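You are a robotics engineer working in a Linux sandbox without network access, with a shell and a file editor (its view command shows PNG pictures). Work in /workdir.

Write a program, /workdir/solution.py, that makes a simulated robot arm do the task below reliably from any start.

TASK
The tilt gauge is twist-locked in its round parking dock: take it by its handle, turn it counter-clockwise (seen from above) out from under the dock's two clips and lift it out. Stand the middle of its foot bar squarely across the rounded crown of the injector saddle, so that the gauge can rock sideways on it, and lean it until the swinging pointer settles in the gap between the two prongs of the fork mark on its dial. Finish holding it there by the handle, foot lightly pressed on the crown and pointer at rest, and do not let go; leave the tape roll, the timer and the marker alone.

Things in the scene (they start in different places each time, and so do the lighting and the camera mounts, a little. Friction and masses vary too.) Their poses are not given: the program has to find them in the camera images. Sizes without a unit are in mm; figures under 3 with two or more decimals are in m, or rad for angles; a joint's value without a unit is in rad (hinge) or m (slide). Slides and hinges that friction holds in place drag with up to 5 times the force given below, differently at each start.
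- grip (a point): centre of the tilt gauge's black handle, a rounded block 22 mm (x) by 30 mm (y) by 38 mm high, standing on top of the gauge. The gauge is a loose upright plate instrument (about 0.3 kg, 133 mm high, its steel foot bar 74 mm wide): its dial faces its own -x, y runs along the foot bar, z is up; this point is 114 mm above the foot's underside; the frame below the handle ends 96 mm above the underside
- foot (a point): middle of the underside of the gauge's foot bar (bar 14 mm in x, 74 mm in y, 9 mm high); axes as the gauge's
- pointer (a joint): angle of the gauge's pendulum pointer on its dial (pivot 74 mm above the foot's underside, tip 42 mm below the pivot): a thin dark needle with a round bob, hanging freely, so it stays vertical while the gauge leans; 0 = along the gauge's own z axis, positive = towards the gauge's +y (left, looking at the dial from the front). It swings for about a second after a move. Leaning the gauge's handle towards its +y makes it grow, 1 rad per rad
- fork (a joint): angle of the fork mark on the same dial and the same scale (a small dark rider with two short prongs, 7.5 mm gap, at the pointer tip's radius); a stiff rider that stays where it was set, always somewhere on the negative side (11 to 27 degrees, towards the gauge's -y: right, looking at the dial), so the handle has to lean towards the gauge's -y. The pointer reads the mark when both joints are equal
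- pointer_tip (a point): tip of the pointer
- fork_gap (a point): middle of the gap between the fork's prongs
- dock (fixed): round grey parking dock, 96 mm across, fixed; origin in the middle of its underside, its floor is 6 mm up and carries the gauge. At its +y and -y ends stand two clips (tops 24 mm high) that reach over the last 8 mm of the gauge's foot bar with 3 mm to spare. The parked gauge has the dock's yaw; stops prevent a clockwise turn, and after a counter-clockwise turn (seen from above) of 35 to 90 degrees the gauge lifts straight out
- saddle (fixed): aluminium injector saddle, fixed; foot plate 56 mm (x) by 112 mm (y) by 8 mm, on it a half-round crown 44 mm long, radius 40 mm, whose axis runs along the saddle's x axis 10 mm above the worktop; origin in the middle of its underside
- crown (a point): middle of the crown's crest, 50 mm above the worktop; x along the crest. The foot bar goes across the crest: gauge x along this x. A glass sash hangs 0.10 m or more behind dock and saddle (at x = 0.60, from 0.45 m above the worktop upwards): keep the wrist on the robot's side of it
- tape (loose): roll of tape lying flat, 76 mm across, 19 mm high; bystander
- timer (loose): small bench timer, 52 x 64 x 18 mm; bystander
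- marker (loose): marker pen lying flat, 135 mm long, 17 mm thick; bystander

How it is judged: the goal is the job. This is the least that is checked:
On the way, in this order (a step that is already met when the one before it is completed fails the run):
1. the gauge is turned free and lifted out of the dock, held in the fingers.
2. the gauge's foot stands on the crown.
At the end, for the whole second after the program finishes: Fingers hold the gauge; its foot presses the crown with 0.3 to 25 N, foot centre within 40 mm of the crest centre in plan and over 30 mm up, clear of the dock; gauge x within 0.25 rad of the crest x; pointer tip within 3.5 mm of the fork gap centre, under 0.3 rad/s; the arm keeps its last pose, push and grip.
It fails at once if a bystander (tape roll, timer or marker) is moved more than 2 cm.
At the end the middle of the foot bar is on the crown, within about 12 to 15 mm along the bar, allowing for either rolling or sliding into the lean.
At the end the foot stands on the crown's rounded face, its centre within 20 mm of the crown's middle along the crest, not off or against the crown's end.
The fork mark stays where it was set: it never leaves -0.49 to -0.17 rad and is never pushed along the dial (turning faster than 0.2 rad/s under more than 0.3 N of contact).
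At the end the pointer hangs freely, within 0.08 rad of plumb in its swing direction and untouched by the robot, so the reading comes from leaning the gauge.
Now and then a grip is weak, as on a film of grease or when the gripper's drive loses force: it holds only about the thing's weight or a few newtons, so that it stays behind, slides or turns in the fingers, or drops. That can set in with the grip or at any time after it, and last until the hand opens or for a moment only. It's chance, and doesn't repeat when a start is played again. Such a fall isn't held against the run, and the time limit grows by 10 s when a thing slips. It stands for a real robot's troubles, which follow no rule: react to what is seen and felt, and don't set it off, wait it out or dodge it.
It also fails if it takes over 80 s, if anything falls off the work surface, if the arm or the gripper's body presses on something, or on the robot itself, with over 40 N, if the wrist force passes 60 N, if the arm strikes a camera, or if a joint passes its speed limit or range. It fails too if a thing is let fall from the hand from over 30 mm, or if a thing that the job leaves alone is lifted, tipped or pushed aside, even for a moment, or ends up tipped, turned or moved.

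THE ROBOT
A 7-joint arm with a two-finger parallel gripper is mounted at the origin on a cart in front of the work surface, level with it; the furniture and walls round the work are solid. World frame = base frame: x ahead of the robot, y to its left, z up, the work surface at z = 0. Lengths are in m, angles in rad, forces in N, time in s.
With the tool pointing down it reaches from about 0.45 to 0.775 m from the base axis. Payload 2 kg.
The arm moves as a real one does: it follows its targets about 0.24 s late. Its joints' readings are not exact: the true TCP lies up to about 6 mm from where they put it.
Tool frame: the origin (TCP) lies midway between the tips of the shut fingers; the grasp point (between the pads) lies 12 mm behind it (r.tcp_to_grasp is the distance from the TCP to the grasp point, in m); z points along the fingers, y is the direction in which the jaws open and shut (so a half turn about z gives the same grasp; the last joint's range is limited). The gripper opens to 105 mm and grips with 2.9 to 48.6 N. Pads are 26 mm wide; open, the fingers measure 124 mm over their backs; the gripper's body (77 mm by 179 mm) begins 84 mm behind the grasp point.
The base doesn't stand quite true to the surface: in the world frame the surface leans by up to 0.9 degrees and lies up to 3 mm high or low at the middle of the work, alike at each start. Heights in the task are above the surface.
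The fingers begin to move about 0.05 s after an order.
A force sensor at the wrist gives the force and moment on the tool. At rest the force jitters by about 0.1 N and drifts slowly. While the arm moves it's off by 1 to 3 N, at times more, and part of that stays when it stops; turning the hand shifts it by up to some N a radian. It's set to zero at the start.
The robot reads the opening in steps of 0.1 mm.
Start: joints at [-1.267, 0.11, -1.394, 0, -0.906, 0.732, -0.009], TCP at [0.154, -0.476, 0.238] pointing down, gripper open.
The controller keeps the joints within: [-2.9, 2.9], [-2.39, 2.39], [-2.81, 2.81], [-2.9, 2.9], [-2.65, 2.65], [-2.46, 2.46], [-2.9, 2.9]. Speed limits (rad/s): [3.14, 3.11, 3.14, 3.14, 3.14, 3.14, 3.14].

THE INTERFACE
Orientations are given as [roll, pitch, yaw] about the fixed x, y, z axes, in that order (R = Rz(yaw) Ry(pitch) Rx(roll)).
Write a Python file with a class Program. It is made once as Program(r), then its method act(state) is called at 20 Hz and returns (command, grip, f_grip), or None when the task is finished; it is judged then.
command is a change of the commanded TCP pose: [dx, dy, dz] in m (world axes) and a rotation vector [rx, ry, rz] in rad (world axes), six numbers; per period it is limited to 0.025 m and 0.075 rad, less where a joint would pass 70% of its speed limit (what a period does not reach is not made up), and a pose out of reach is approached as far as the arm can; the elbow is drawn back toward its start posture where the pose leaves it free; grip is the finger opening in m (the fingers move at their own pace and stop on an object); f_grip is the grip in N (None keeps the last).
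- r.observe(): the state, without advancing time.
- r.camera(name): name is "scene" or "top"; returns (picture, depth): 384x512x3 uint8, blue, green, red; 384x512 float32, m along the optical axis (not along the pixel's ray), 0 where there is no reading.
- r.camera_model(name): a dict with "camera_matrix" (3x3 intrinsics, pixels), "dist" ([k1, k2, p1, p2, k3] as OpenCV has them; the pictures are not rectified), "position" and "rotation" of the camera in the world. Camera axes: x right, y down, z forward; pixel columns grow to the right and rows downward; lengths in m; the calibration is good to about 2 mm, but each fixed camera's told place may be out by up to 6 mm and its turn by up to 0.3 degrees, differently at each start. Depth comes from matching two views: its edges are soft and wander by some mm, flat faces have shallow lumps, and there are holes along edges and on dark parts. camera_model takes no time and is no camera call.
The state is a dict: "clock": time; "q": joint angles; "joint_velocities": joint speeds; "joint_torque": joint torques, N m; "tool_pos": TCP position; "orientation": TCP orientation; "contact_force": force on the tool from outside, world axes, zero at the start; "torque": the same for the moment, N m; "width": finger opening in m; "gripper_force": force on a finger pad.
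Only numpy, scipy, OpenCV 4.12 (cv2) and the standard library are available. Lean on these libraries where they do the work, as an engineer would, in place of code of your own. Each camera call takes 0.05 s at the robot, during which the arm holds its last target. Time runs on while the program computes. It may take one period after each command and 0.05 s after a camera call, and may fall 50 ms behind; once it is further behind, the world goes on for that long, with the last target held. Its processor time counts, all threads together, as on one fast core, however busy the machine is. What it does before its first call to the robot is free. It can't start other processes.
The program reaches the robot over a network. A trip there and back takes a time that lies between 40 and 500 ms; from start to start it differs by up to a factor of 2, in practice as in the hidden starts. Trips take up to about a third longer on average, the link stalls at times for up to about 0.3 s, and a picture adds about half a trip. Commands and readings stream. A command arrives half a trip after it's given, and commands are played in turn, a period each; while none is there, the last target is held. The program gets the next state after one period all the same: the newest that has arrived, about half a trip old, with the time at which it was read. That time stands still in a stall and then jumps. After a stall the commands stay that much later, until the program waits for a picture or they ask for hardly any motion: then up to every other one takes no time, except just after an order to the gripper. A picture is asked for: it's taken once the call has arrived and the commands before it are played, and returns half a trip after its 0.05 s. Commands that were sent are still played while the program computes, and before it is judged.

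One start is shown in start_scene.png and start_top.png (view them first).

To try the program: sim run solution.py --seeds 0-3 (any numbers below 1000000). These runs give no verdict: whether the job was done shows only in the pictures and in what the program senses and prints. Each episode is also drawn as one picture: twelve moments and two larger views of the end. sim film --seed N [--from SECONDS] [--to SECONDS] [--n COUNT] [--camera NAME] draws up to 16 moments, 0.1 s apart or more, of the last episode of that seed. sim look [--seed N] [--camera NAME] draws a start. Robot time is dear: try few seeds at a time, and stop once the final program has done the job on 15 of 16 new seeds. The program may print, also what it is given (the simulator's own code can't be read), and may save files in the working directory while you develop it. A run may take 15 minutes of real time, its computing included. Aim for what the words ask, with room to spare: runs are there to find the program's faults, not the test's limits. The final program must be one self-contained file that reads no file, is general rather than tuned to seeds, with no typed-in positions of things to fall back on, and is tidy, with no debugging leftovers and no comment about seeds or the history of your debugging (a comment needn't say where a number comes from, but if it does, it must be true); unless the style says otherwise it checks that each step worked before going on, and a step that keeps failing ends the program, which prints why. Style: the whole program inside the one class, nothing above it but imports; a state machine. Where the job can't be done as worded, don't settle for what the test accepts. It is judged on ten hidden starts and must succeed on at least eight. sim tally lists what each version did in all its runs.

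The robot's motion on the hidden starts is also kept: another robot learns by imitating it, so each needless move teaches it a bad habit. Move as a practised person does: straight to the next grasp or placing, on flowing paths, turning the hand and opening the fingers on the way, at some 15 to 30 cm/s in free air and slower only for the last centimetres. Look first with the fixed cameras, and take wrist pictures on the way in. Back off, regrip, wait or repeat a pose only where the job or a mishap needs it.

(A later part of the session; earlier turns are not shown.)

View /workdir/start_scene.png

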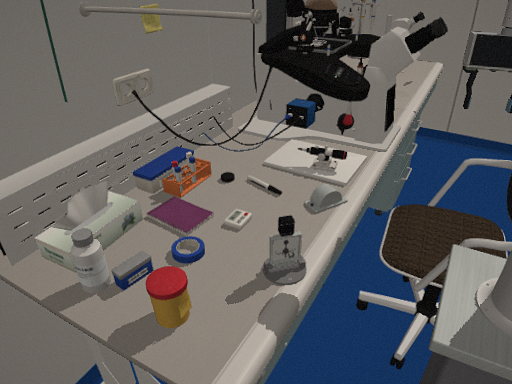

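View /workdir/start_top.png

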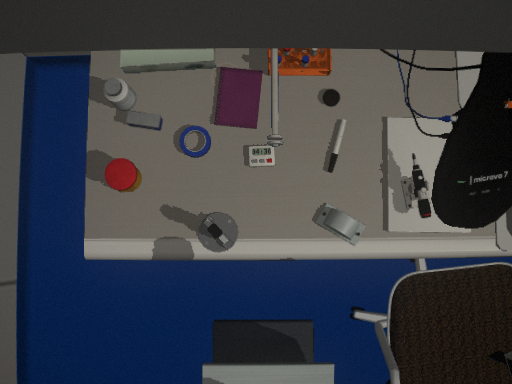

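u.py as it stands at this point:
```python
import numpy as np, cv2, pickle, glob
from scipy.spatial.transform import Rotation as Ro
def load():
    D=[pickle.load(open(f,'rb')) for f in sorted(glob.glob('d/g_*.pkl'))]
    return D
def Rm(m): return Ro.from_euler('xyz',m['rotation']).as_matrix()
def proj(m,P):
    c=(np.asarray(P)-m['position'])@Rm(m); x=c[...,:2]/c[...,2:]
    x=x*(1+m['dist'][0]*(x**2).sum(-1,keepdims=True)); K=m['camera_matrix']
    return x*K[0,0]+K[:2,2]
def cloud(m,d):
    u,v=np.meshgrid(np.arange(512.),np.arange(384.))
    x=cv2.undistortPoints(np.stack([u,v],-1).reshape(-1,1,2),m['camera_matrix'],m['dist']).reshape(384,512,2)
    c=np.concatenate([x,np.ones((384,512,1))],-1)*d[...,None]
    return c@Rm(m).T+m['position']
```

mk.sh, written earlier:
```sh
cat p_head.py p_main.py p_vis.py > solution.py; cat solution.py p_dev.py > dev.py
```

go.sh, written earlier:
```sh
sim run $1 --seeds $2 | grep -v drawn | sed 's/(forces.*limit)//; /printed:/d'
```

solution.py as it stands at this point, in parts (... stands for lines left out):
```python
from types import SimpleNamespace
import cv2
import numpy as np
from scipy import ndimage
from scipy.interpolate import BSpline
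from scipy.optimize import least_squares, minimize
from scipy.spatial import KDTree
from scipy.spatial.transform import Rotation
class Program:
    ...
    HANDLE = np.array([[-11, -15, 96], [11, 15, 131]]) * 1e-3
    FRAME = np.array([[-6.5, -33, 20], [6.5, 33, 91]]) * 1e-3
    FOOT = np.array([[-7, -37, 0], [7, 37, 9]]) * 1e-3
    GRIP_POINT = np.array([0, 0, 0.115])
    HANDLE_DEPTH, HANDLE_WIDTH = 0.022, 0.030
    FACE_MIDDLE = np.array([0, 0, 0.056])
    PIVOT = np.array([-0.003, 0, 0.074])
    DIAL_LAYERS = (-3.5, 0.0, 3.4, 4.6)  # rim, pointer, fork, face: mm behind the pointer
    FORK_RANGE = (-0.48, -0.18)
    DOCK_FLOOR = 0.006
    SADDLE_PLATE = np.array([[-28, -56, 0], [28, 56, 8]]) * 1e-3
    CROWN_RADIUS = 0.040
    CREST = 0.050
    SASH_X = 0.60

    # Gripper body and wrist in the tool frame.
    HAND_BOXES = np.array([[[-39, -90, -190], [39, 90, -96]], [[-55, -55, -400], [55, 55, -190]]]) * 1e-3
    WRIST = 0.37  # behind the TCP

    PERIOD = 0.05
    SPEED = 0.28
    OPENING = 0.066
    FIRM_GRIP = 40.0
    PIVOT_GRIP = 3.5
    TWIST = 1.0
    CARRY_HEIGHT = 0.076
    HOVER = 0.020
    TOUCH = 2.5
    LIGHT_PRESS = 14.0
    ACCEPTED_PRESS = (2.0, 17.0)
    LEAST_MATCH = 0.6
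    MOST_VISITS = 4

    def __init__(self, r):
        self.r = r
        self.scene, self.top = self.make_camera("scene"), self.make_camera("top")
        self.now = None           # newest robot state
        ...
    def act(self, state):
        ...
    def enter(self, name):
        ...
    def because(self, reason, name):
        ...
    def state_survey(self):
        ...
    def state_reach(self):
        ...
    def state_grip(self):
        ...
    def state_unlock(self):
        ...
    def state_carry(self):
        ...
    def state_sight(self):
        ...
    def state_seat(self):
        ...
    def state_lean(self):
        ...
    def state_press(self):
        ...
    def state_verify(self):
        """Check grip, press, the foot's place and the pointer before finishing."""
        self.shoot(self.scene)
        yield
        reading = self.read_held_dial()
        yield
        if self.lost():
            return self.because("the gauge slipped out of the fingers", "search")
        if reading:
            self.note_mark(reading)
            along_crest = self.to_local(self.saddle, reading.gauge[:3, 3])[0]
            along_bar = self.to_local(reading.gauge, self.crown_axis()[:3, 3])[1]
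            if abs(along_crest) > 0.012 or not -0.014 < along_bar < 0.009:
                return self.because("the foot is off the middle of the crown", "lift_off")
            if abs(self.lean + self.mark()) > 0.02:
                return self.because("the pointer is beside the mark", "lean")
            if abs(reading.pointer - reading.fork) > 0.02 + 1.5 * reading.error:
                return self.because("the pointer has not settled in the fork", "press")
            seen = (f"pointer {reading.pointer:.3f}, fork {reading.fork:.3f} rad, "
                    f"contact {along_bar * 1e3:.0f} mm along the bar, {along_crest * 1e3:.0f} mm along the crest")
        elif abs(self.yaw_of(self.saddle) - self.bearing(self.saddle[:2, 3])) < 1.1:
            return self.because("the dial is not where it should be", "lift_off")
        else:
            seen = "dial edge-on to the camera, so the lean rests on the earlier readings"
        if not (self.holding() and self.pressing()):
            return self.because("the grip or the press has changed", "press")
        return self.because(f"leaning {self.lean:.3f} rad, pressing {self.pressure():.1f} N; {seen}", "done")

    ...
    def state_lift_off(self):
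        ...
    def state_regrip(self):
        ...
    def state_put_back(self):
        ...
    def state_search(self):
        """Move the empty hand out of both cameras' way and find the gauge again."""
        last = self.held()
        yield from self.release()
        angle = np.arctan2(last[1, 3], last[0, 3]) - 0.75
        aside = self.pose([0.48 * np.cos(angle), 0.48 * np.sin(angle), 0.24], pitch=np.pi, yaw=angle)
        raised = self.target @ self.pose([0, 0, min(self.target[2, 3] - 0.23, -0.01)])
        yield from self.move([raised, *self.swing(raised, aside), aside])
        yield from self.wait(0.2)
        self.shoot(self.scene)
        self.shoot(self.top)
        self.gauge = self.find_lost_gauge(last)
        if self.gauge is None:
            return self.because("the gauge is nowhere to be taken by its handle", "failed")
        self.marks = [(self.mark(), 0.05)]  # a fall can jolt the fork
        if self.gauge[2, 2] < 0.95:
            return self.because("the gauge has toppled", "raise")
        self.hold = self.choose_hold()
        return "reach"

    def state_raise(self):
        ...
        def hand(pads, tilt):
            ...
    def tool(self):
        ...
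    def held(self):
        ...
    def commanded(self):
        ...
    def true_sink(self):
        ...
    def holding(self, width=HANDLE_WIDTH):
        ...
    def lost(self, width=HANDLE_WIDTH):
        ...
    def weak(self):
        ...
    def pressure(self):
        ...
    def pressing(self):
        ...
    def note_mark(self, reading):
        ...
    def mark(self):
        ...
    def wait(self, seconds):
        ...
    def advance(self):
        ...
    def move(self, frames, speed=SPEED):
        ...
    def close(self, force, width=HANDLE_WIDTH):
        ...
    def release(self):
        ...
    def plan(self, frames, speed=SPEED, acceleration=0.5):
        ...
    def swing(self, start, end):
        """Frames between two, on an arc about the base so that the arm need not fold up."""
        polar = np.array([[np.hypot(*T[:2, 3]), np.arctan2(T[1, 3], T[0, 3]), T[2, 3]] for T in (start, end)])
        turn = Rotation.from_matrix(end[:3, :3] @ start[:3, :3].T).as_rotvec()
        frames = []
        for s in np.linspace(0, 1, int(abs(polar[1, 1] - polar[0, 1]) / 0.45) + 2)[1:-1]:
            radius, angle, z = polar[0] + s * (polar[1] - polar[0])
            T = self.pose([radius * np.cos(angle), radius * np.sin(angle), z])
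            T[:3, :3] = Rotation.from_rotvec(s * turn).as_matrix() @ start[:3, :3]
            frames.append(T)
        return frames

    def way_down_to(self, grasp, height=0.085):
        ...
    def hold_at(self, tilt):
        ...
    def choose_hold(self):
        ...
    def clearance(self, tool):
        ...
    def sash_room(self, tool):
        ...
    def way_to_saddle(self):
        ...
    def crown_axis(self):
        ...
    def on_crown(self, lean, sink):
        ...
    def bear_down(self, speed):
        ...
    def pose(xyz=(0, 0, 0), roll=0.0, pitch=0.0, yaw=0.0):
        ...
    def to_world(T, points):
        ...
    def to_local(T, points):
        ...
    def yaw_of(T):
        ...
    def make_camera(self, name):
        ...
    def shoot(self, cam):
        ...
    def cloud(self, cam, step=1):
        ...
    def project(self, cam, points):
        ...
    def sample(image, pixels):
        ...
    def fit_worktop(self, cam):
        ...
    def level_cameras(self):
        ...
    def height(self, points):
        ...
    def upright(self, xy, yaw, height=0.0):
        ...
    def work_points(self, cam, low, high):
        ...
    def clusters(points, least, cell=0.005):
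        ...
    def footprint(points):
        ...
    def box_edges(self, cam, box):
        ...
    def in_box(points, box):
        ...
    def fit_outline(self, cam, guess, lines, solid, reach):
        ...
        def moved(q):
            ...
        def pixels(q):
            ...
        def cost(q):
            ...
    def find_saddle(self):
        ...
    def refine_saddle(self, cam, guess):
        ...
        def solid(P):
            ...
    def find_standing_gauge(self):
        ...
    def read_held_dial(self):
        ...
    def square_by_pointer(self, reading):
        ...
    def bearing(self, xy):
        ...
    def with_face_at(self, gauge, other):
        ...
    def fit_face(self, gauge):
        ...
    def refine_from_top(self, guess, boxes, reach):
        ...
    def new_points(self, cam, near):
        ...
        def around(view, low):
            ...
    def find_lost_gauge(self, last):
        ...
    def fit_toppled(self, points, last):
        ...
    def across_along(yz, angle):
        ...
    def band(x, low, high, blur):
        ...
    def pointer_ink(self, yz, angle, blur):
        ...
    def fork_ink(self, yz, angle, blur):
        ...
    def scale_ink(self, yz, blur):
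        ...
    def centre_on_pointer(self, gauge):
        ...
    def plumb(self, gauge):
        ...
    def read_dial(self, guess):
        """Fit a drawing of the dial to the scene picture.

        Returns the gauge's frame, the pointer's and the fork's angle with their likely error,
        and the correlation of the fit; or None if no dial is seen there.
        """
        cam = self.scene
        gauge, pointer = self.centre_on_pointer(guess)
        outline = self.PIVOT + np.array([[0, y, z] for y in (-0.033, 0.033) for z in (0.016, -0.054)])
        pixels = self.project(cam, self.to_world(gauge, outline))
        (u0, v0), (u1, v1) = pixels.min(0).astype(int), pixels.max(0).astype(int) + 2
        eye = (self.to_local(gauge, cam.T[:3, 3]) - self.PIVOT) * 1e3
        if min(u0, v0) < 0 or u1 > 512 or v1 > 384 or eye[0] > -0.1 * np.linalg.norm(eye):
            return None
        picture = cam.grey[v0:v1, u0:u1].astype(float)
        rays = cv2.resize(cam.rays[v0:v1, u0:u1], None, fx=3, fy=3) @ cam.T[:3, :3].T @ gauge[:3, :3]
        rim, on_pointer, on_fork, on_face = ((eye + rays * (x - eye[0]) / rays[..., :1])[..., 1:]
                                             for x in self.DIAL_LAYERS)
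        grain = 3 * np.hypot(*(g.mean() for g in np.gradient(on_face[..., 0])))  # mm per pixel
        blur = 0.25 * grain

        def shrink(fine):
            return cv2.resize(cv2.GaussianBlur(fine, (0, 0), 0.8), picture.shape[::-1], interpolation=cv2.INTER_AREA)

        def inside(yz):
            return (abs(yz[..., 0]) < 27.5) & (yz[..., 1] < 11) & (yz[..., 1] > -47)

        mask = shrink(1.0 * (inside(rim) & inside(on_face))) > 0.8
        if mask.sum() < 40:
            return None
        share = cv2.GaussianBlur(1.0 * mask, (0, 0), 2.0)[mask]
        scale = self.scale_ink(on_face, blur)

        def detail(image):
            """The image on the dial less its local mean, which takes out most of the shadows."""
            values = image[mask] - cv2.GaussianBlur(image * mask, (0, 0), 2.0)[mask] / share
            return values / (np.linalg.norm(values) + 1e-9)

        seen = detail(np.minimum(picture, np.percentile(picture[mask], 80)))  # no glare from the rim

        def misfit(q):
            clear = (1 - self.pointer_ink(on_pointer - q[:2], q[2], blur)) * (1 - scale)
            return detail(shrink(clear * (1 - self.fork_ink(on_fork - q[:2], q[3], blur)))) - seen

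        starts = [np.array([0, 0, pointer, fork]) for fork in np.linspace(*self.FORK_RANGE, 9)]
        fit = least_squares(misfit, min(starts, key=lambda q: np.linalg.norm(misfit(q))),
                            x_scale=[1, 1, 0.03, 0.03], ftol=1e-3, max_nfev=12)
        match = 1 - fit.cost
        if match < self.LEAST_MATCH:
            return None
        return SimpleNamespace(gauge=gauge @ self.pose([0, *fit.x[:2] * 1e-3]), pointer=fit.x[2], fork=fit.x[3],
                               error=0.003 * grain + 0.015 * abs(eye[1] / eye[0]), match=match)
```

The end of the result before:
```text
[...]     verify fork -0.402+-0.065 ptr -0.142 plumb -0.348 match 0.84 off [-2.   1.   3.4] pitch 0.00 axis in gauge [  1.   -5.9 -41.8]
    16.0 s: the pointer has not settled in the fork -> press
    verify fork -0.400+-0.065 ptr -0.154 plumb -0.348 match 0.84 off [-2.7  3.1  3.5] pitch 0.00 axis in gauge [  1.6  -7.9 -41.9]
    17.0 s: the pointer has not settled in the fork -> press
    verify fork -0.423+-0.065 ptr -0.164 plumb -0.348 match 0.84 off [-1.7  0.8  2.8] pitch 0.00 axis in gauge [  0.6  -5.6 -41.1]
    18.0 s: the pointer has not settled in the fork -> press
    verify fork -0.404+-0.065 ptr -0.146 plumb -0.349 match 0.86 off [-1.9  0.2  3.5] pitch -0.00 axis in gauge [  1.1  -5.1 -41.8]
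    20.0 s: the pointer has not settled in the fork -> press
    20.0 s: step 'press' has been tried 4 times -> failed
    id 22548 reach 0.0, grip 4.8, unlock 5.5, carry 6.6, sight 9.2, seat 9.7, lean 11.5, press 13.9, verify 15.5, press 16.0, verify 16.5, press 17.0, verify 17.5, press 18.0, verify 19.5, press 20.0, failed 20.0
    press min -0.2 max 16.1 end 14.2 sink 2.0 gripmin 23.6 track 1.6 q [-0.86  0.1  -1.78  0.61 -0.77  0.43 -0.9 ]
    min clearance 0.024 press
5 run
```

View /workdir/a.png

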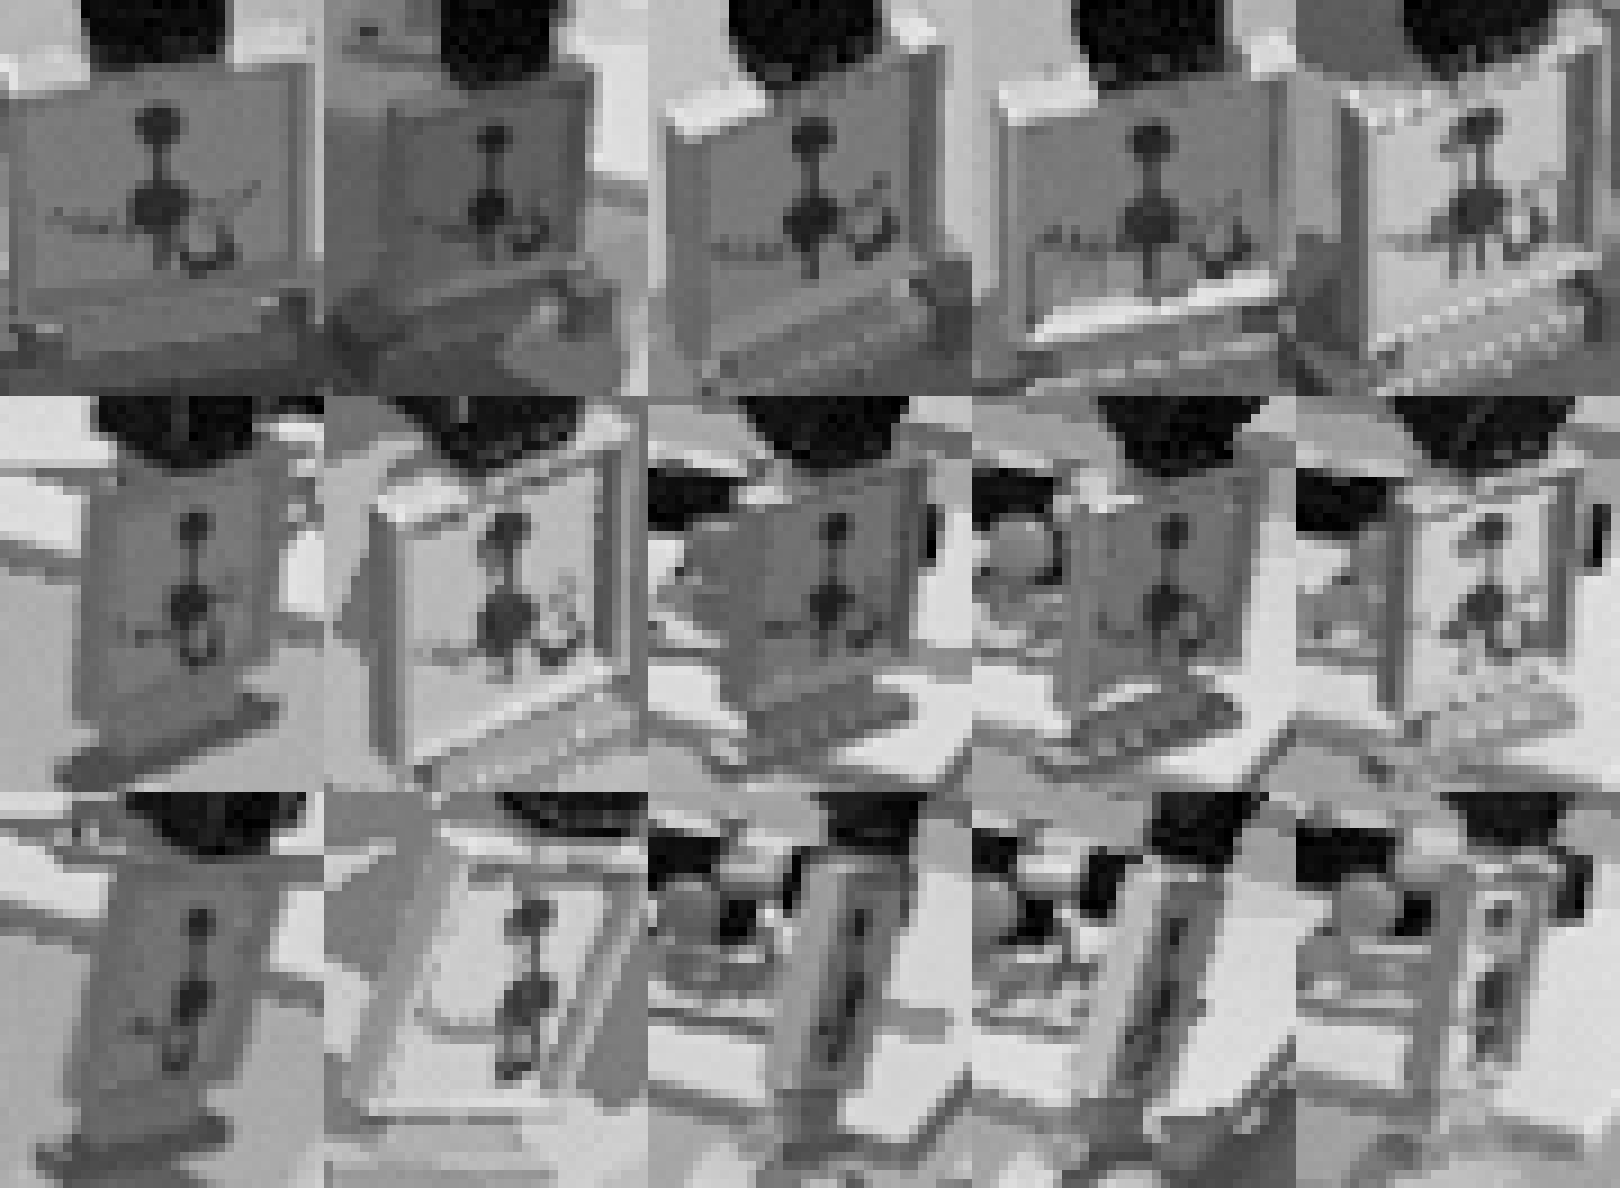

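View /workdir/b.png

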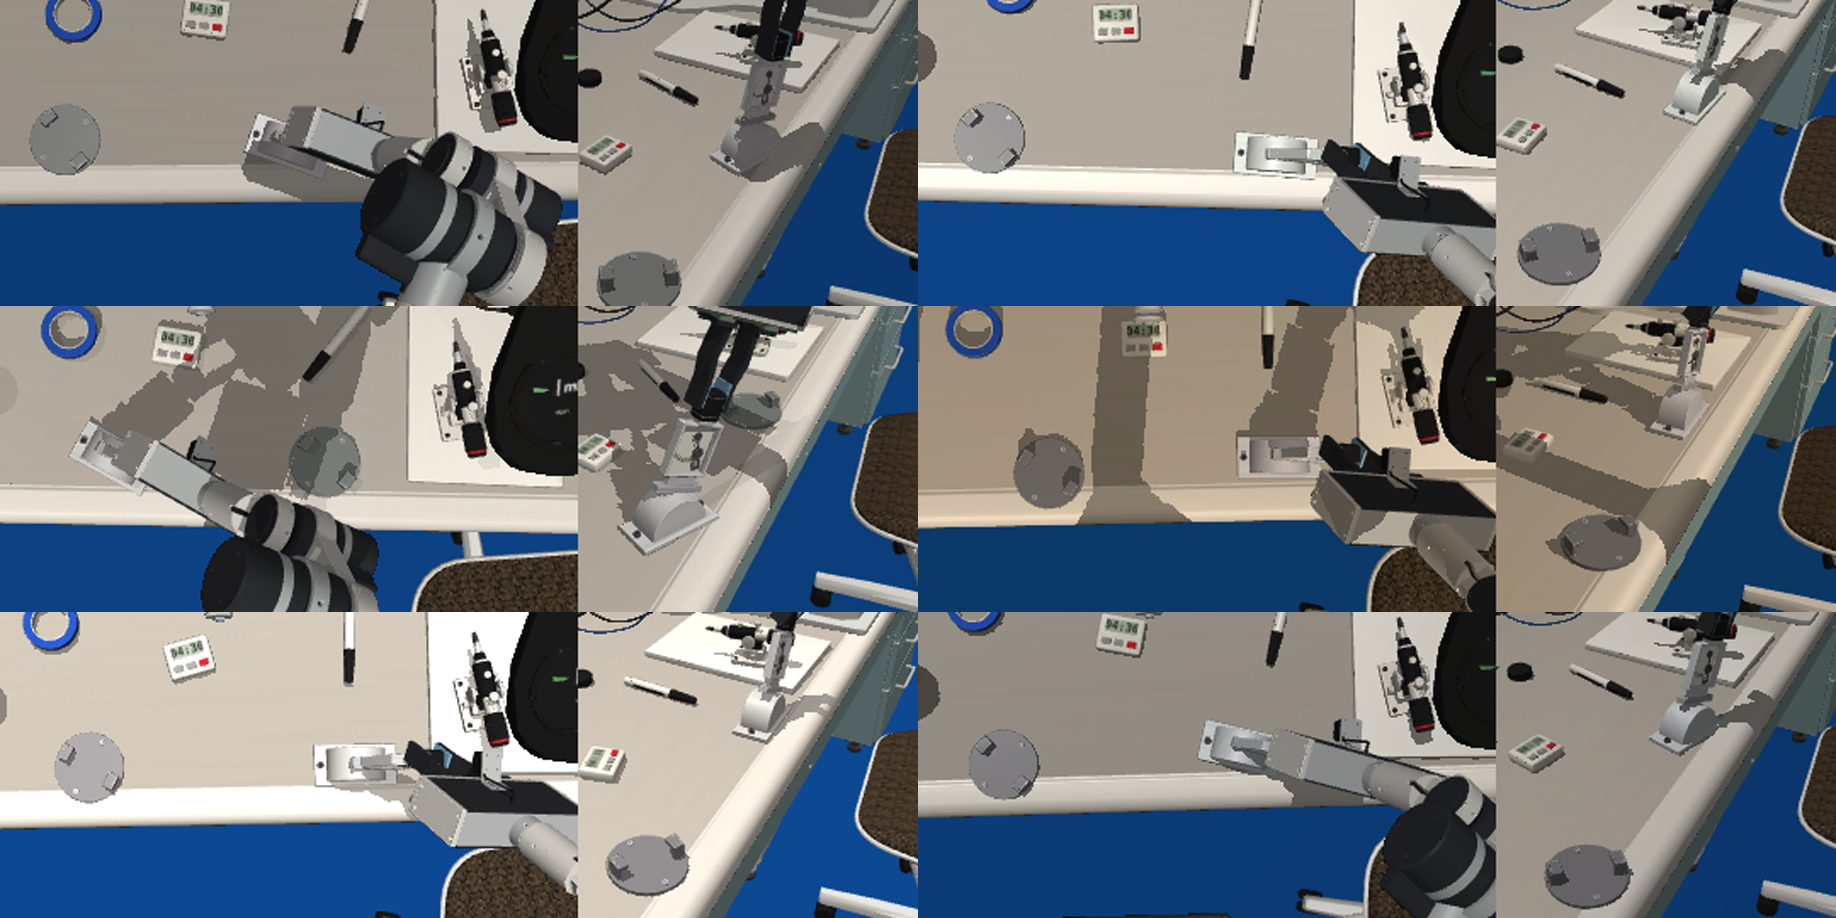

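```bash
cd /workdir; cp solution.py old.py; python3 - <<'E'
s=open('p_vis.py').read()
a=s.index("        def misfit(q):"); b=s.index("        match = 1 - fit.cost")
s=s[:a]+'''        def misfit(q):
            """q: the pivot's y and z, the pointer's and the fork's angle, and perhaps a shadow's y, z and depth."""
            def clear(pointer_yz, fork_yz):
                return ((1 - self.pointer_ink(pointer_yz - q[:2], q[2], blur))
                        * (1 - self.fork_ink(fork_yz - q[:2], q[3], blur)))

            drawing = clear(on_pointer, on_fork) * (1 - scale)
            if len(q) > 4:
                drawing *= 1 - q[6] * (1 - clear(on_face - q[4:6], on_face - 0.3 * q[4:6]))
            return detail(shrink(drawing)) - seen

        def best_fit(starts):
            start = min(starts, key=lambda q: np.linalg.norm(misfit(q)))
            steps = [1, 1, 0.03, 0.03, 1, 1, 0.1][:len(start)]
            return least_squares(misfit, start, x_scale=steps, ftol=3e-3, max_nfev=10)

        fit = best_fit([np.array([0, 0, pointer, fork]) for fork in np.linspace(*self.FORK_RANGE, 9)])
        if fit.cost > 0.12:  # a lamp shining on the dial throws the pointer's shadow on it
            shaded = best_fit([np.r_[fit.x, y, z, 0.35] for y in range(-9, 10, 3) for z in (-2, -6, -10)])
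            if shaded.cost < 0.8 * fit.cost and 0 < shaded.x[6] < 0.8:
                fit = shaded
'''+s[b:]
open('p_vis.py','w').write(s)
s=open('p_main.py').read()
a=s.index("        if reading:\n            self.note_mark"); b=s.index("        if not (self.holding() and self.pressing())")
s=s[:a]+'''        if reading and abs(self.to_local(self.saddle, reading.gauge[:3, 3])[0]) > 0.012:
            return self.because("the foot has strayed along the crest", "lift_off")
        if abs(self.yaw_of(self.saddle) - self.bearing(self.saddle[:2, 3])) > self.EDGE_ON:
            seen = "dial nearly edge-on to the camera, so the lean rests on the readings " + ", ".join(
                f"{angle:.3f}" for angle, _ in self.marks)
        elif reading is None:
            return self.because("the dial is not where it should be", "lift_off")
        else:
            self.note_mark(reading)
            along_bar = self.to_local(reading.gauge, self.crown_axis()[:3, 3])[1]
            if not -0.014 < along_bar < 0.009:
                return self.because("the middle of the bar is off the crown", "lift_off")
            if abs(self.lean + self.mark()) > 0.02:
                return self.because("the pointer is beside the mark", "lean")
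            if abs(reading.pointer - reading.fork) > 0.02 + 1.5 * reading.error:
                return self.because("the pointer has not settled in the fork", "press")
            seen = (f"pointer {reading.pointer:.3f}, fork {reading.fork:.3f}, "
                    f"contact {along_bar * 1e3:.0f} mm from the bar's middle")
'''+s[b:]
s=s.replace("    LEAST_MATCH","    EDGE_ON = 1.1  # view angle beyond which the dial is illegible\n    LEAST_MATCH",1)
s=s.replace('''    # Gripper body and wrist in the tool frame.
    HAND_BOXES = np.array([[[-39, -90, -190], [39, 90, -96]], [[-55, -55, -400], [55, 55, -190]]]) * 1e-3''','''    # Gripper body, the bracket on it and the wrist, in the tool frame.
    HAND_BOXES = np.array([[[-39, -90, -190], [39, 90, -96]],
                           [[-60, -18, -140], [-39, 18, -85]],
                           [[-55, -55, -400], [55, 55, -190]]]) * 1e-3''')
s=s.replace("            T = self.pose([radius * np","            radius = min(radius, self.SWING_RADIUS)\n            T = self.pose([radius * np").replace("    OPENING =","    SWING_RADIUS = 0.48\n    OPENING =",1)
s=s.replace("aside = self.pose([0.48 * np.cos(angle), 0.48 * np.sin(angle), 0.24], pitch=np.pi, yaw=angle)","aside = self.pose(yaw=angle) @ self.pose([self.SWING_RADIUS, 0, 0.24], pitch=np.pi)")
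open('p_main.py','w').write(s)
E
sh mk.sh; cat > t2.py <<'E'
from u import *
import time, old, solution
d0=load()[0]
class R:
    tcp_to_grasp=.012
    def camera_model(s,n): return d0[n+'_m']
ps=[old.Program(R()),solution.Program(R())]
for f in sorted(glob.glob('d/x_*')):
    d=pickle.load(open(f,'rb'));o=[];ch=False
    if any(p[0] in('search','regain') for p in d['pics']): continue
    for tag,n,g,dp,CT,st,hold in [p for p in d['pics'] if p[1]=='scene'][:3]:
        r=[]
        for p in ps:
            p.worktop=d['worktop'];p.scene.T=CT;p.scene.grey=g;p.scene.depth=dp;p.now=st;p.hold=hold;t=time.process_time()
            r.append(p.read_dial(d['gauge']) if tag=='survey' else p.read_held_dial());t=time.process_time()-t
        if None in r: continue
        ch|=abs(r[0].match-r[1].match)>.005
        o.append(tag+' '+' -> '.join('f %.3f p %.3f m %.2f'%(a.fork,a.pointer-p.plumb(a.gauge),a.match) for a in r)+' t %.2f'%t)
    if ch: print(f,*o,sep='\n  ')
E
OMP_NUM_THREADS=1 python3 t2.py; sh go.sh dev.py 104,107,111,21
```

```text
d/x_22548.pkl
  survey f -0.350 p -0.008 m 0.79 -> f -0.355 p 0.010 m 0.91 t 0.11
  sight f -0.360 p -0.064 m 0.76 -> f -0.362 p -0.043 m 0.89 t 0.10
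  verify f -0.402 p 0.207 m 0.84 -> f -0.442 p 0.048 m 0.93 t 0.08
d/x_38333.pkl
  survey f -0.415 p -0.015 m 0.93 -> f -0.415 p -0.015 m 0.93 t 0.02
  sight f -0.440 p 0.000 m 0.82 -> f -0.437 p -0.020 m 0.89 t 0.12
  verify f -0.425 p 0.065 m 0.79 -> f -0.428 p -0.000 m 0.88 t 0.13
seed 104: ran (17.1 s, 0.15 s of it while the program computed)
  peaks : {'wrist_N': 14.3, 'joint_speed': 0.39}
    dock [0.485 0.211] -0.86 saddle [ 0.473 -0.092] -0.35 tilt 0.00 mark -0.245+-0.009
    sight fork -0.248+-0.025 ptr 0.004 plumb -0.000 match 0.93 off [-1.3 -0.7 -0.3] pitch -0.00 axis in gauge [  1.2   0.5 -60.5]
    verify fork -0.240+-0.034 ptr -0.232 plumb -0.245 match 0.95 off [ 0.3 -2.4 -0.2] pitch -0.00 axis in gauge [ -0.4  -2.  -40. ]
    14.1 s: leaning 0.245 rad, pressing 9.9 N; pointer -0.232, fork -0.240, contact -2 mm from the bar's middle -> done
    id 71574 reach 0.0, grip 4.9, unlock 5.4, carry 6.6, sight 9.0, seat 9.4, lean 10.8, press 12.8, verify 13.6, done 14.1
    press min -0.8 max 17.1 end 9.8 sink 1.1 gripmin 39.9 track 1.4 q [-0.47  0.12 -1.61  0.24 -0.86  0.59 -0.15]
    min clearance 0.043 reach
    AFTER press 9.8..10.1
seed 107: ran (19.82 s, 0.54 s of it while the program computed)
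  peaks : {'wrist_N': 7.38, 'joint_speed': 0.68}
    dock [0.486 0.174] -0.52 saddle [ 0.482 -0.191] -0.00 tilt 0.50 mark -0.448+-0.017
    5.9 s: the grip has gone weak -> regrip
    dock [0.486 0.174] -0.44 saddle [ 0.482 -0.191] -0.00 tilt 0.50 mark -0.448+-0.017
    sight fork -0.471+-0.025 ptr -0.020 plumb -0.000 match 0.93 off [-0.6  0.1  1.4] pitch -0.00 axis in gauge [  0.6  -0.1 -62. ]
    verify fork -0.501+-0.074 ptr -0.381 plumb -0.453 match 0.92 off [-2.  -3.4  0.5] pitch -0.00 axis in gauge [  2.1  -4.4 -40.3]
    16.8 s: leaning 0.453 rad, pressing 9.6 N; dial nearly edge-on to the camera, so the lean rests on the readings -0.448, -0.471 -> done
    id 758701 reach 0.0, grip 5.2, unlock 5.7, regrip 5.9, grip 6.9, unlock 7.4, carry 8.5, sight 11.3, seat 11.6, lean 13.3, press 15.9, verify 16.4, done 16.8
    press min 0.5 max 9.7 end 9.5 sink 1.5 gripmin 39.8 track 1.4 q [-0.95  0.22 -1.69  0.67 -0.8   0.53 -0.98]
    min clearance 0.022 lean
    AFTER press 9.4..9.7
seed 111: ran (20.41 s, 0.8 s of it while the program computed)
  peaks : {'wrist_N': 15.64, 'joint_speed': 0.69}
    dock [0.471 0.123] -0.55 saddle [ 0.485 -0.188] -0.02 tilt 0.50 mark -0.356+-0.019
    sight fork -0.383+-0.024 ptr -0.044 plumb -0.000 match 0.88 off [-0.  -4.7  0.2] pitch -0.00 axis in gauge [  0.6   4.9 -60.6]
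    verify fork -0.370+-0.065 ptr -0.121 plumb -0.356 match 0.90 off [-2.5 -1.4  1.1] pitch 0.00 axis in gauge [  1.3  -3.4 -41.4]
    17.4 s: leaning 0.359 rad, pressing 10.1 N; dial nearly edge-on to the camera, so the lean rests on the readings -0.356, -0.383 -> done
    id 22548 reach 0.0, grip 5.4, unlock 6.0, carry 7.2, sight 9.8, seat 10.2, lean 12.1, press 14.5, verify 16.9, done 17.4
    press min -0.3 max 12.1 end 10.1 sink 1.8 gripmin 40.0 track 2.9 q [-0.87  0.11 -1.77  0.61 -0.77  0.44 -0.9 ]
    min clearance 0.022 verify
    AFTER press 10.0..12.7
seed 21: ran (16.72 s, 0.39 s of it while the program computed)
  peaks : {'wrist_N': 13.08, 'joint_speed': 0.39}
    dock [0.489 0.199] -0.90 saddle [ 0.485 -0.059] -0.52 tilt 0.00 mark -0.420+-0.009
    sight fork -0.445+-0.021 ptr -0.006 plumb -0.000 match 0.92 off [ 0.5  2.9 -0.2] pitch 0.00 axis in gauge [ -0.5  -3.2 -60.7]
    verify fork -0.436+-0.028 ptr -0.409 plumb -0.423 match 0.92 off [ 0.4  1.3 -0.9] pitch -0.00 axis in gauge [ -1.4  -8.9 -40.6]
    13.8 s: leaning 0.423 rad, pressing 13.5 N; pointer -0.409, fork -0.436, contact -9 mm from the bar's middle -> done
    id 695335 reach 0.0, grip 4.9, unlock 5.4, carry 6.6, sight 8.9, seat 9.2, lean 10.3, press 12.9, verify 13.4, done 13.8
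    press min 0.2 max 17.3 end 13.4 sink 0.5 gripmin 39.6 track 2.1 q [-0.61  0.06 -1.72  0.43 -0.87  0.55 -0.17]
    min clearance 0.040 carry
    AFTER press 13.2..13.4
4 run
```

```bash
cd /workdir; sh go.sh solution.py 200-207; sh go.sh solution.py 208-215; python3 - <<'E'
import cv2,glob,numpy as np,os
T=[]
for s in range(200,216):
    im=cv2.imread(max(glob.glob('pics/film_*_%d.png'%s),key=os.path.getmtime)); t=cv2.resize(im[830:1050,820:1020],None,fx=2.2,fy=2.2,interpolation=cv2.INTER_CUBIC); cv2.putText(t,str(s),(5,25),0,.8,(0,255,255),2); T.append(t)
cv2.imwrite('b.png',np.vstack([np.hstack(T[i:i+4]) for i in range(0,16,4)]))
E
sim tally | tail -8
```

View /workdir/b.png

```text
seed 200: ran (15.9 s, 0.12 s of it while the program computed)
  peaks : {'wrist_N': 14.76, 'joint_speed': 0.39}
    14.4 s: leaning 0.222 rad, pressing 10.4 N; pointer -0.190, fork -0.229, contact -3 mm from the bar's middle -> done
seed 201: ran (17.86 s, 0.42 s of it while the program computed)
  peaks : {'wrist_N': 22.42, 'joint_speed': 0.42}
    16.4 s: leaning 0.470 rad, pressing 12.3 N; pointer -0.461, fork -0.484, contact -6 mm from the bar's middle -> done
seed 202: ran (17.67 s, 0.44 s of it while the program computed)
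  peaks : {'wrist_N': 19.99, 'joint_speed': 0.55}
    16.2 s: leaning 0.378 rad, pressing 10.7 N; dial nearly edge-on to the camera, so the lean rests on the readings -0.378, -0.382 -> done
seed 203: ran (18.17 s, 0.78 s of it while the program computed)
  peaks : {'wrist_N': 13.89, 'joint_speed': 0.39}
    14.6 s: the pointer has not settled in the fork -> press
    15.6 s: the pointer has not settled in the fork -> press
    16.6 s: leaning 0.240 rad, pressing 10.9 N; pointer -0.226, fork -0.296, contact -4 mm from the bar's middle -> done
seed 204: ran (16.81 s, 0.43 s of it while the program computed)
  peaks : {'wrist_N': 19.3, 'joint_speed': 0.39}
    15.3 s: leaning 0.415 rad, pressing 8.3 N; pointer -0.406, fork -0.430, contact 0 mm from the bar's middle -> done
seed 205: ran (15.72 s, 0.65 s of it while the program computed)
  peaks : {'wrist_N': 17.28, 'joint_speed': 0.39}
    14.3 s: leaning 0.239 rad, pressing 10.0 N; pointer -0.229, fork -0.256, contact -3 mm from the bar's middle -> done
seed 206: ran (17.17 s, 0.35 s of it while the program computed)
  peaks : {'wrist_N': 17.4, 'joint_speed': 0.62}
    15.6 s: leaning 0.445 rad, pressing 6.4 N; dial nearly edge-on to the camera, so the lean rests on the readings -0.445, -0.442 -> done
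seed 207: ran (15.5 s, 0.42 s of it while the program computed)
  peaks : {'wrist_N': 17.34, 'joint_speed': 0.39}
    14.0 s: leaning 0.318 rad, pressing 11.9 N; pointer -0.318, fork -0.330, contact -4 mm from the bar's middle -> done
8 run
seed 208: ran (18.68 s, 0.46 s of it while the program computed)
  peaks : {'wrist_N': 20.89, 'joint_speed': 0.47}
    17.1 s: leaning 0.399 rad, pressing 12.7 N; dial nearly edge-on to the camera, so the lean rests on the readings -0.397, -0.407 -> done
seed 209: ran (15.28 s, 0.41 s of it while the program computed)
  peaks : {'wrist_N': 15.94, 'joint_speed': 0.39}
    13.7 s: leaning 0.396 rad, pressing 9.4 N; pointer -0.392, fork -0.379, contact -7 mm from the bar's middle -> done
seed 210: ran (14.11 s, 0.41 s of it while the program computed)
  peaks : {'wrist_N': 32.29, 'joint_speed': 0.39}
    12.6 s: leaning 0.229 rad, pressing 11.0 N; pointer -0.260, fork -0.236, contact -6 mm from the bar's middle -> done
seed 211: ran (17.14 s, 0.38 s of it while the program computed)
  peaks : {'wrist_N': 12.66, 'joint_speed': 0.38}
    5.7 s: the grip has gone weak -> regrip
    15.6 s: leaning 0.286 rad, pressing 11.1 N; pointer -0.293, fork -0.309, contact -1 mm from the bar's middle -> done
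seed 212: ran (14.78 s, 0.38 s of it while the program computed)
  peaks : {'wrist_N': 14.89, 'joint_speed': 0.39}
    13.2 s: leaning 0.315 rad, pressing 9.4 N; pointer -0.328, fork -0.330, contact -10 mm from the bar's middle -> done
seed 213: ran (15.5 s, 0.42 s of it while the program computed)
  peaks : {'wrist_N': 17.17, 'joint_speed': 0.39}
    13.9 s: leaning 0.366 rad, pressing 9.9 N; pointer -0.369, fork -0.356, contact -5 mm from the bar's middle -> done
seed 214: ran (17.23 s, 0.42 s of it while the program computed)
  peaks : {'wrist_N': 14.54, 'joint_speed': 0.39}
    5.9 s: the grip has gone weak -> regrip
    15.7 s: leaning 0.279 rad, pressing 10.1 N; pointer -0.268, fork -0.275, contact -2 mm from the bar's middle -> done
seed 215: ran (16.85 s, 0.4 s of it while the program computed)
  peaks : {'wrist_N': 7.97, 'joint_speed': 0.57}
    15.3 s: leaning 0.292 rad, pressing 6.3 N; pointer -0.289, fork -0.306, contact -2 mm from the bar's middle -> done
8 run
version 17, inj_drop.py: 3 runs, on seeds 6,9,17; peak wrist force 26 N, highest fall 58 mm, largest shift of a thing to be left alone 0 mm
version 18, dev.py: 4 runs, on seeds 19-20,22,24; peak wrist force 21 N, highest fall 0 mm, largest shift of a thing to be left alone 0 mm
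version 19, inj_drop.py: 1 runs, on seeds 17; peak wrist force 12 N, highest fall 58 mm, largest shift of a thing to be left alone 0 mm
version 20, inj_lean.py: 1 runs, on seeds 10; peak wrist force 22 N, highest fall 0 mm, largest shift of a thing to be left alone 0 mm
version 21, solution.py: 16 runs, on seeds 100-115; peak wrist force 26 N, highest fall 0 mm, largest shift of a thing to be left alone 0 mm
version 22, dev.py: 5 runs, on seeds 104,106-108,111; peak wrist force 20 N, highest fall 0 mm, largest shift of a thing to be left alone 0 mm
version 23, dev.py: 4 runs, on seeds 21,104,107,111; peak wrist force 16 N, highest fall 0 mm, largest shift of a thing to be left alone 0 mm
version 24, solution.py as it stands: 16 runs, on seeds 200-215; peak wrist force 32 N, highest fall 0 mm, largest shift of a thing to be left alone 0 mm
```

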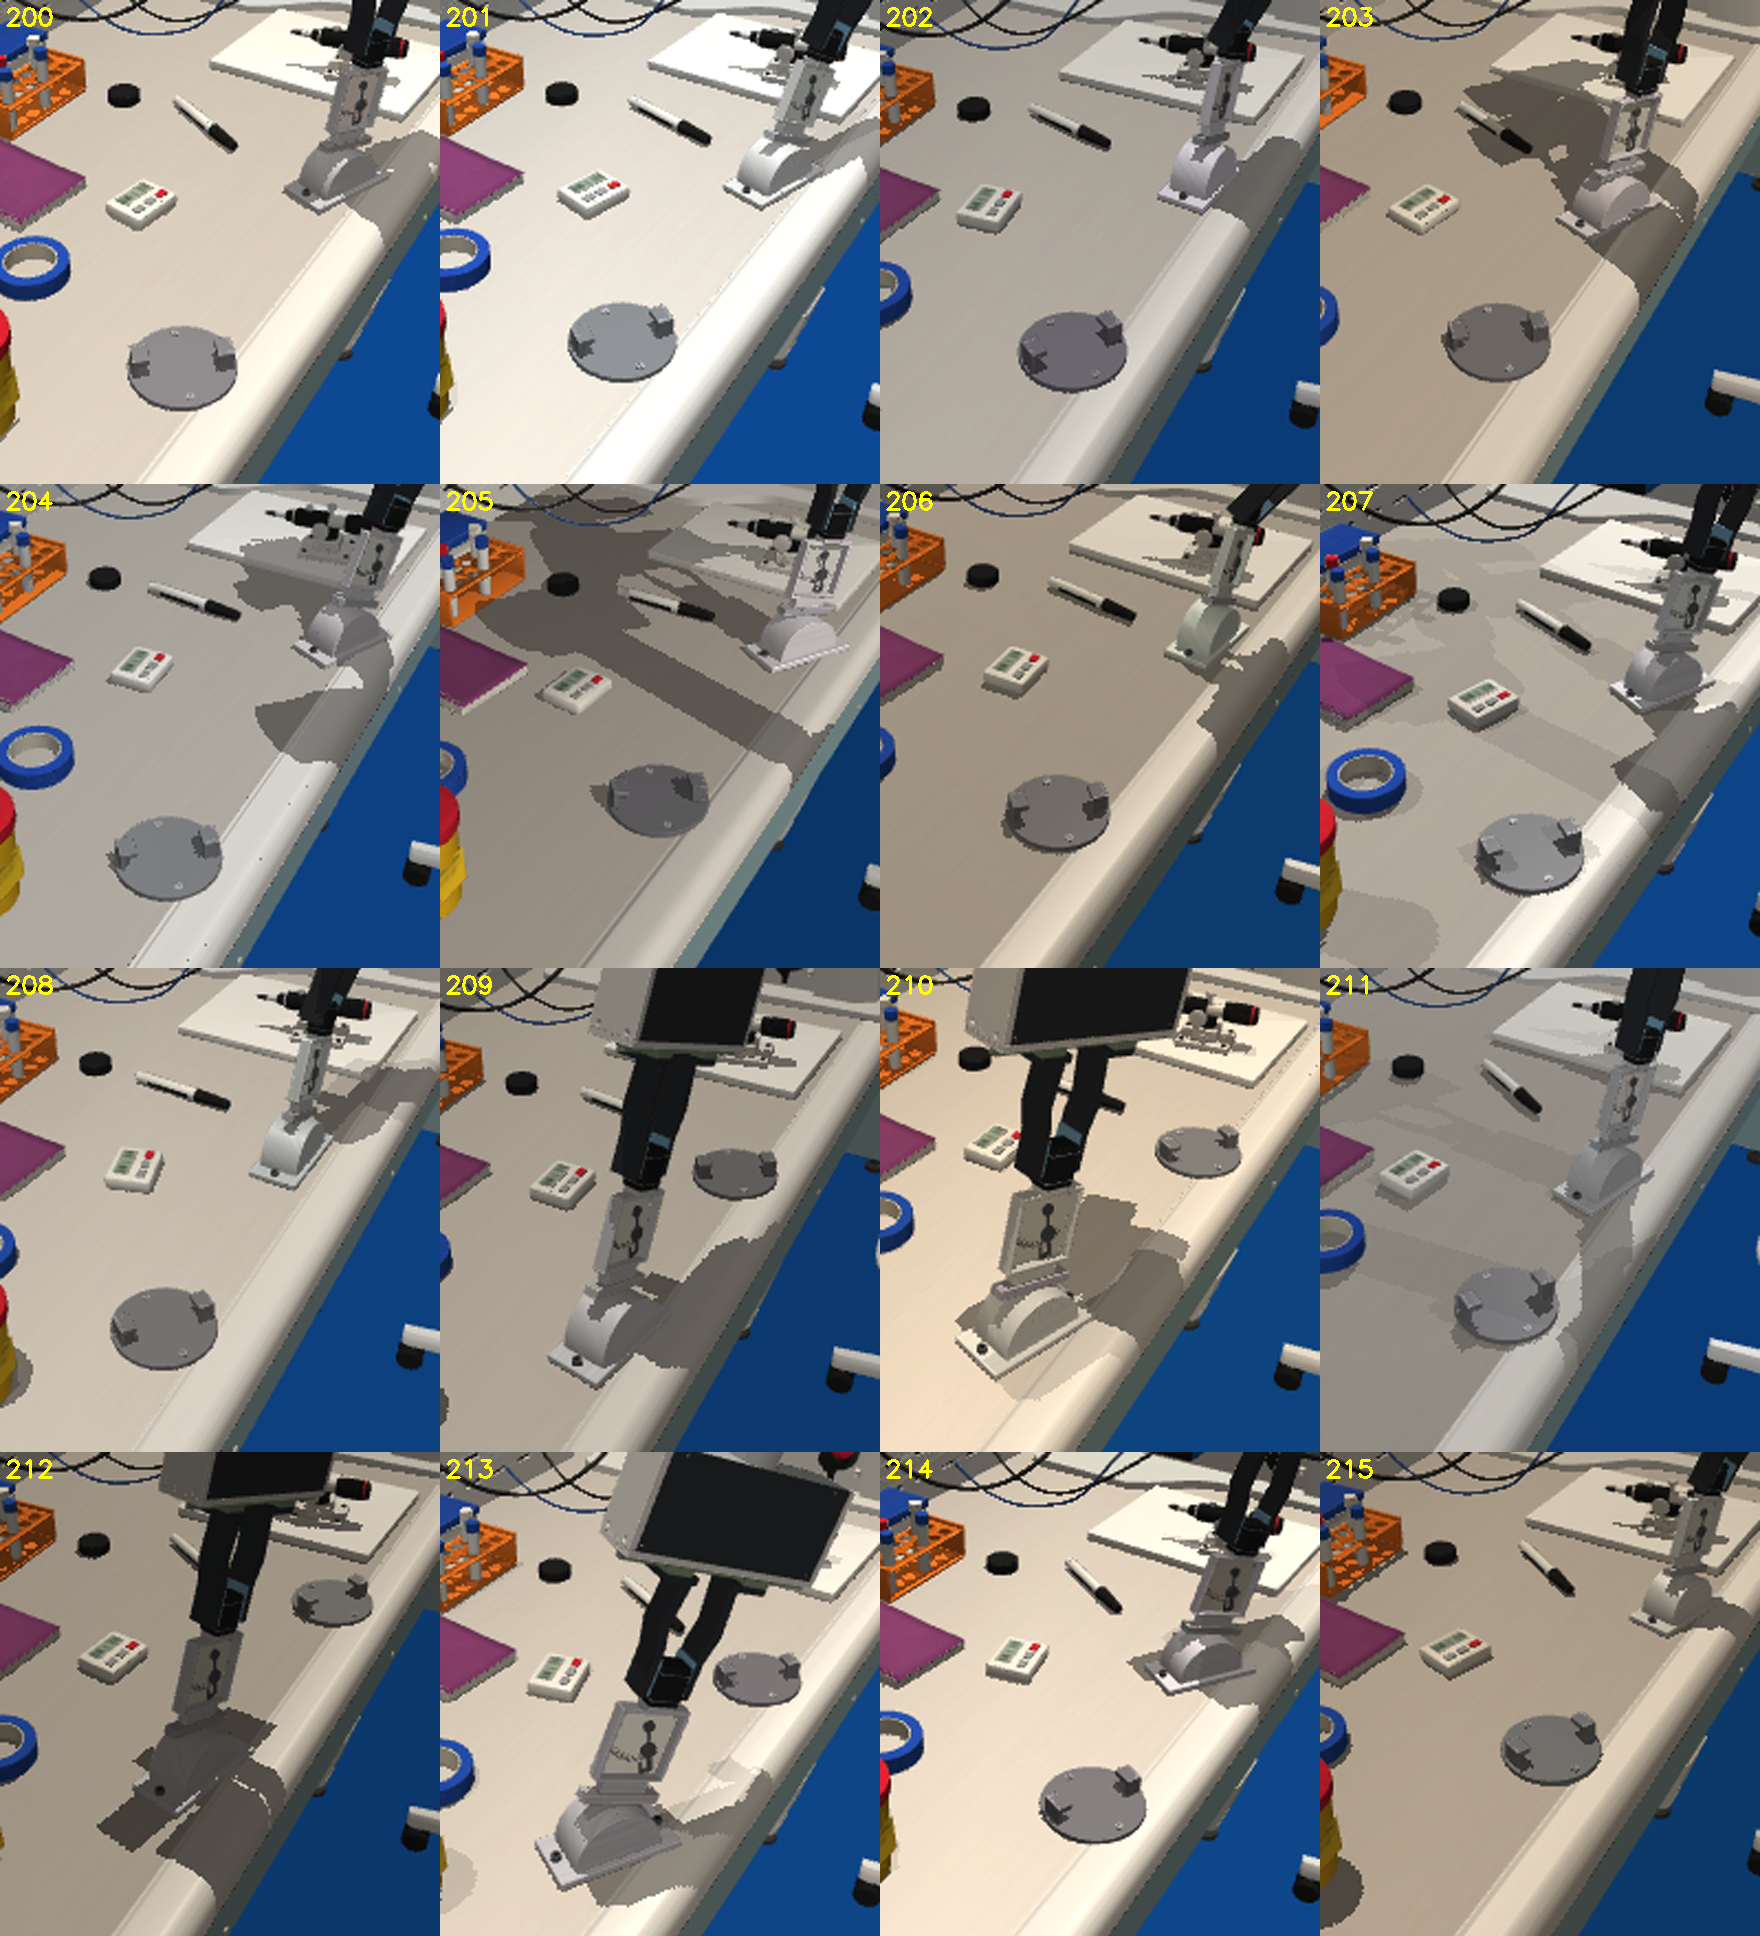

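```bash
cd /workdir; grep -niE "seed|debug|pickle|open\(|imwrite" solution.py; python3 - <<'E'
import ast,re
s=open('solution.py').read(); t=ast.parse(s); print({type(n).__name__ for n in t.body})
for n in set(re.findall(r'def (\w+)',s))|set(re.findall(r'^    ([A-Z_]+) =',s,re.M)):
    if len(re.findall(r'\b%s\b'%n,s))<2 and not n.startswith(('state_','__','act')): print('unused',n)
E
mkdir -p dev && mv d p_*.py inj_*.py v?.py t?.py dev.py dev1.py old.py grab.py kin.py lg.py pr.py u.py mk.sh go.sh o.txt ?.png dev/; rm -rf __pycache__; ls; sim tally | tail -1
```

```text
{'ClassDef', 'ImportFrom', 'Import'}
dev
pics
solution.py
start_scene.png
start_top.png
version 24, solution.py as it stands: 16 runs, on seeds 200-215; peak wrist force 32 N, highest fall 0 mm, largest shift of a thing to be left alone 0 mm
```

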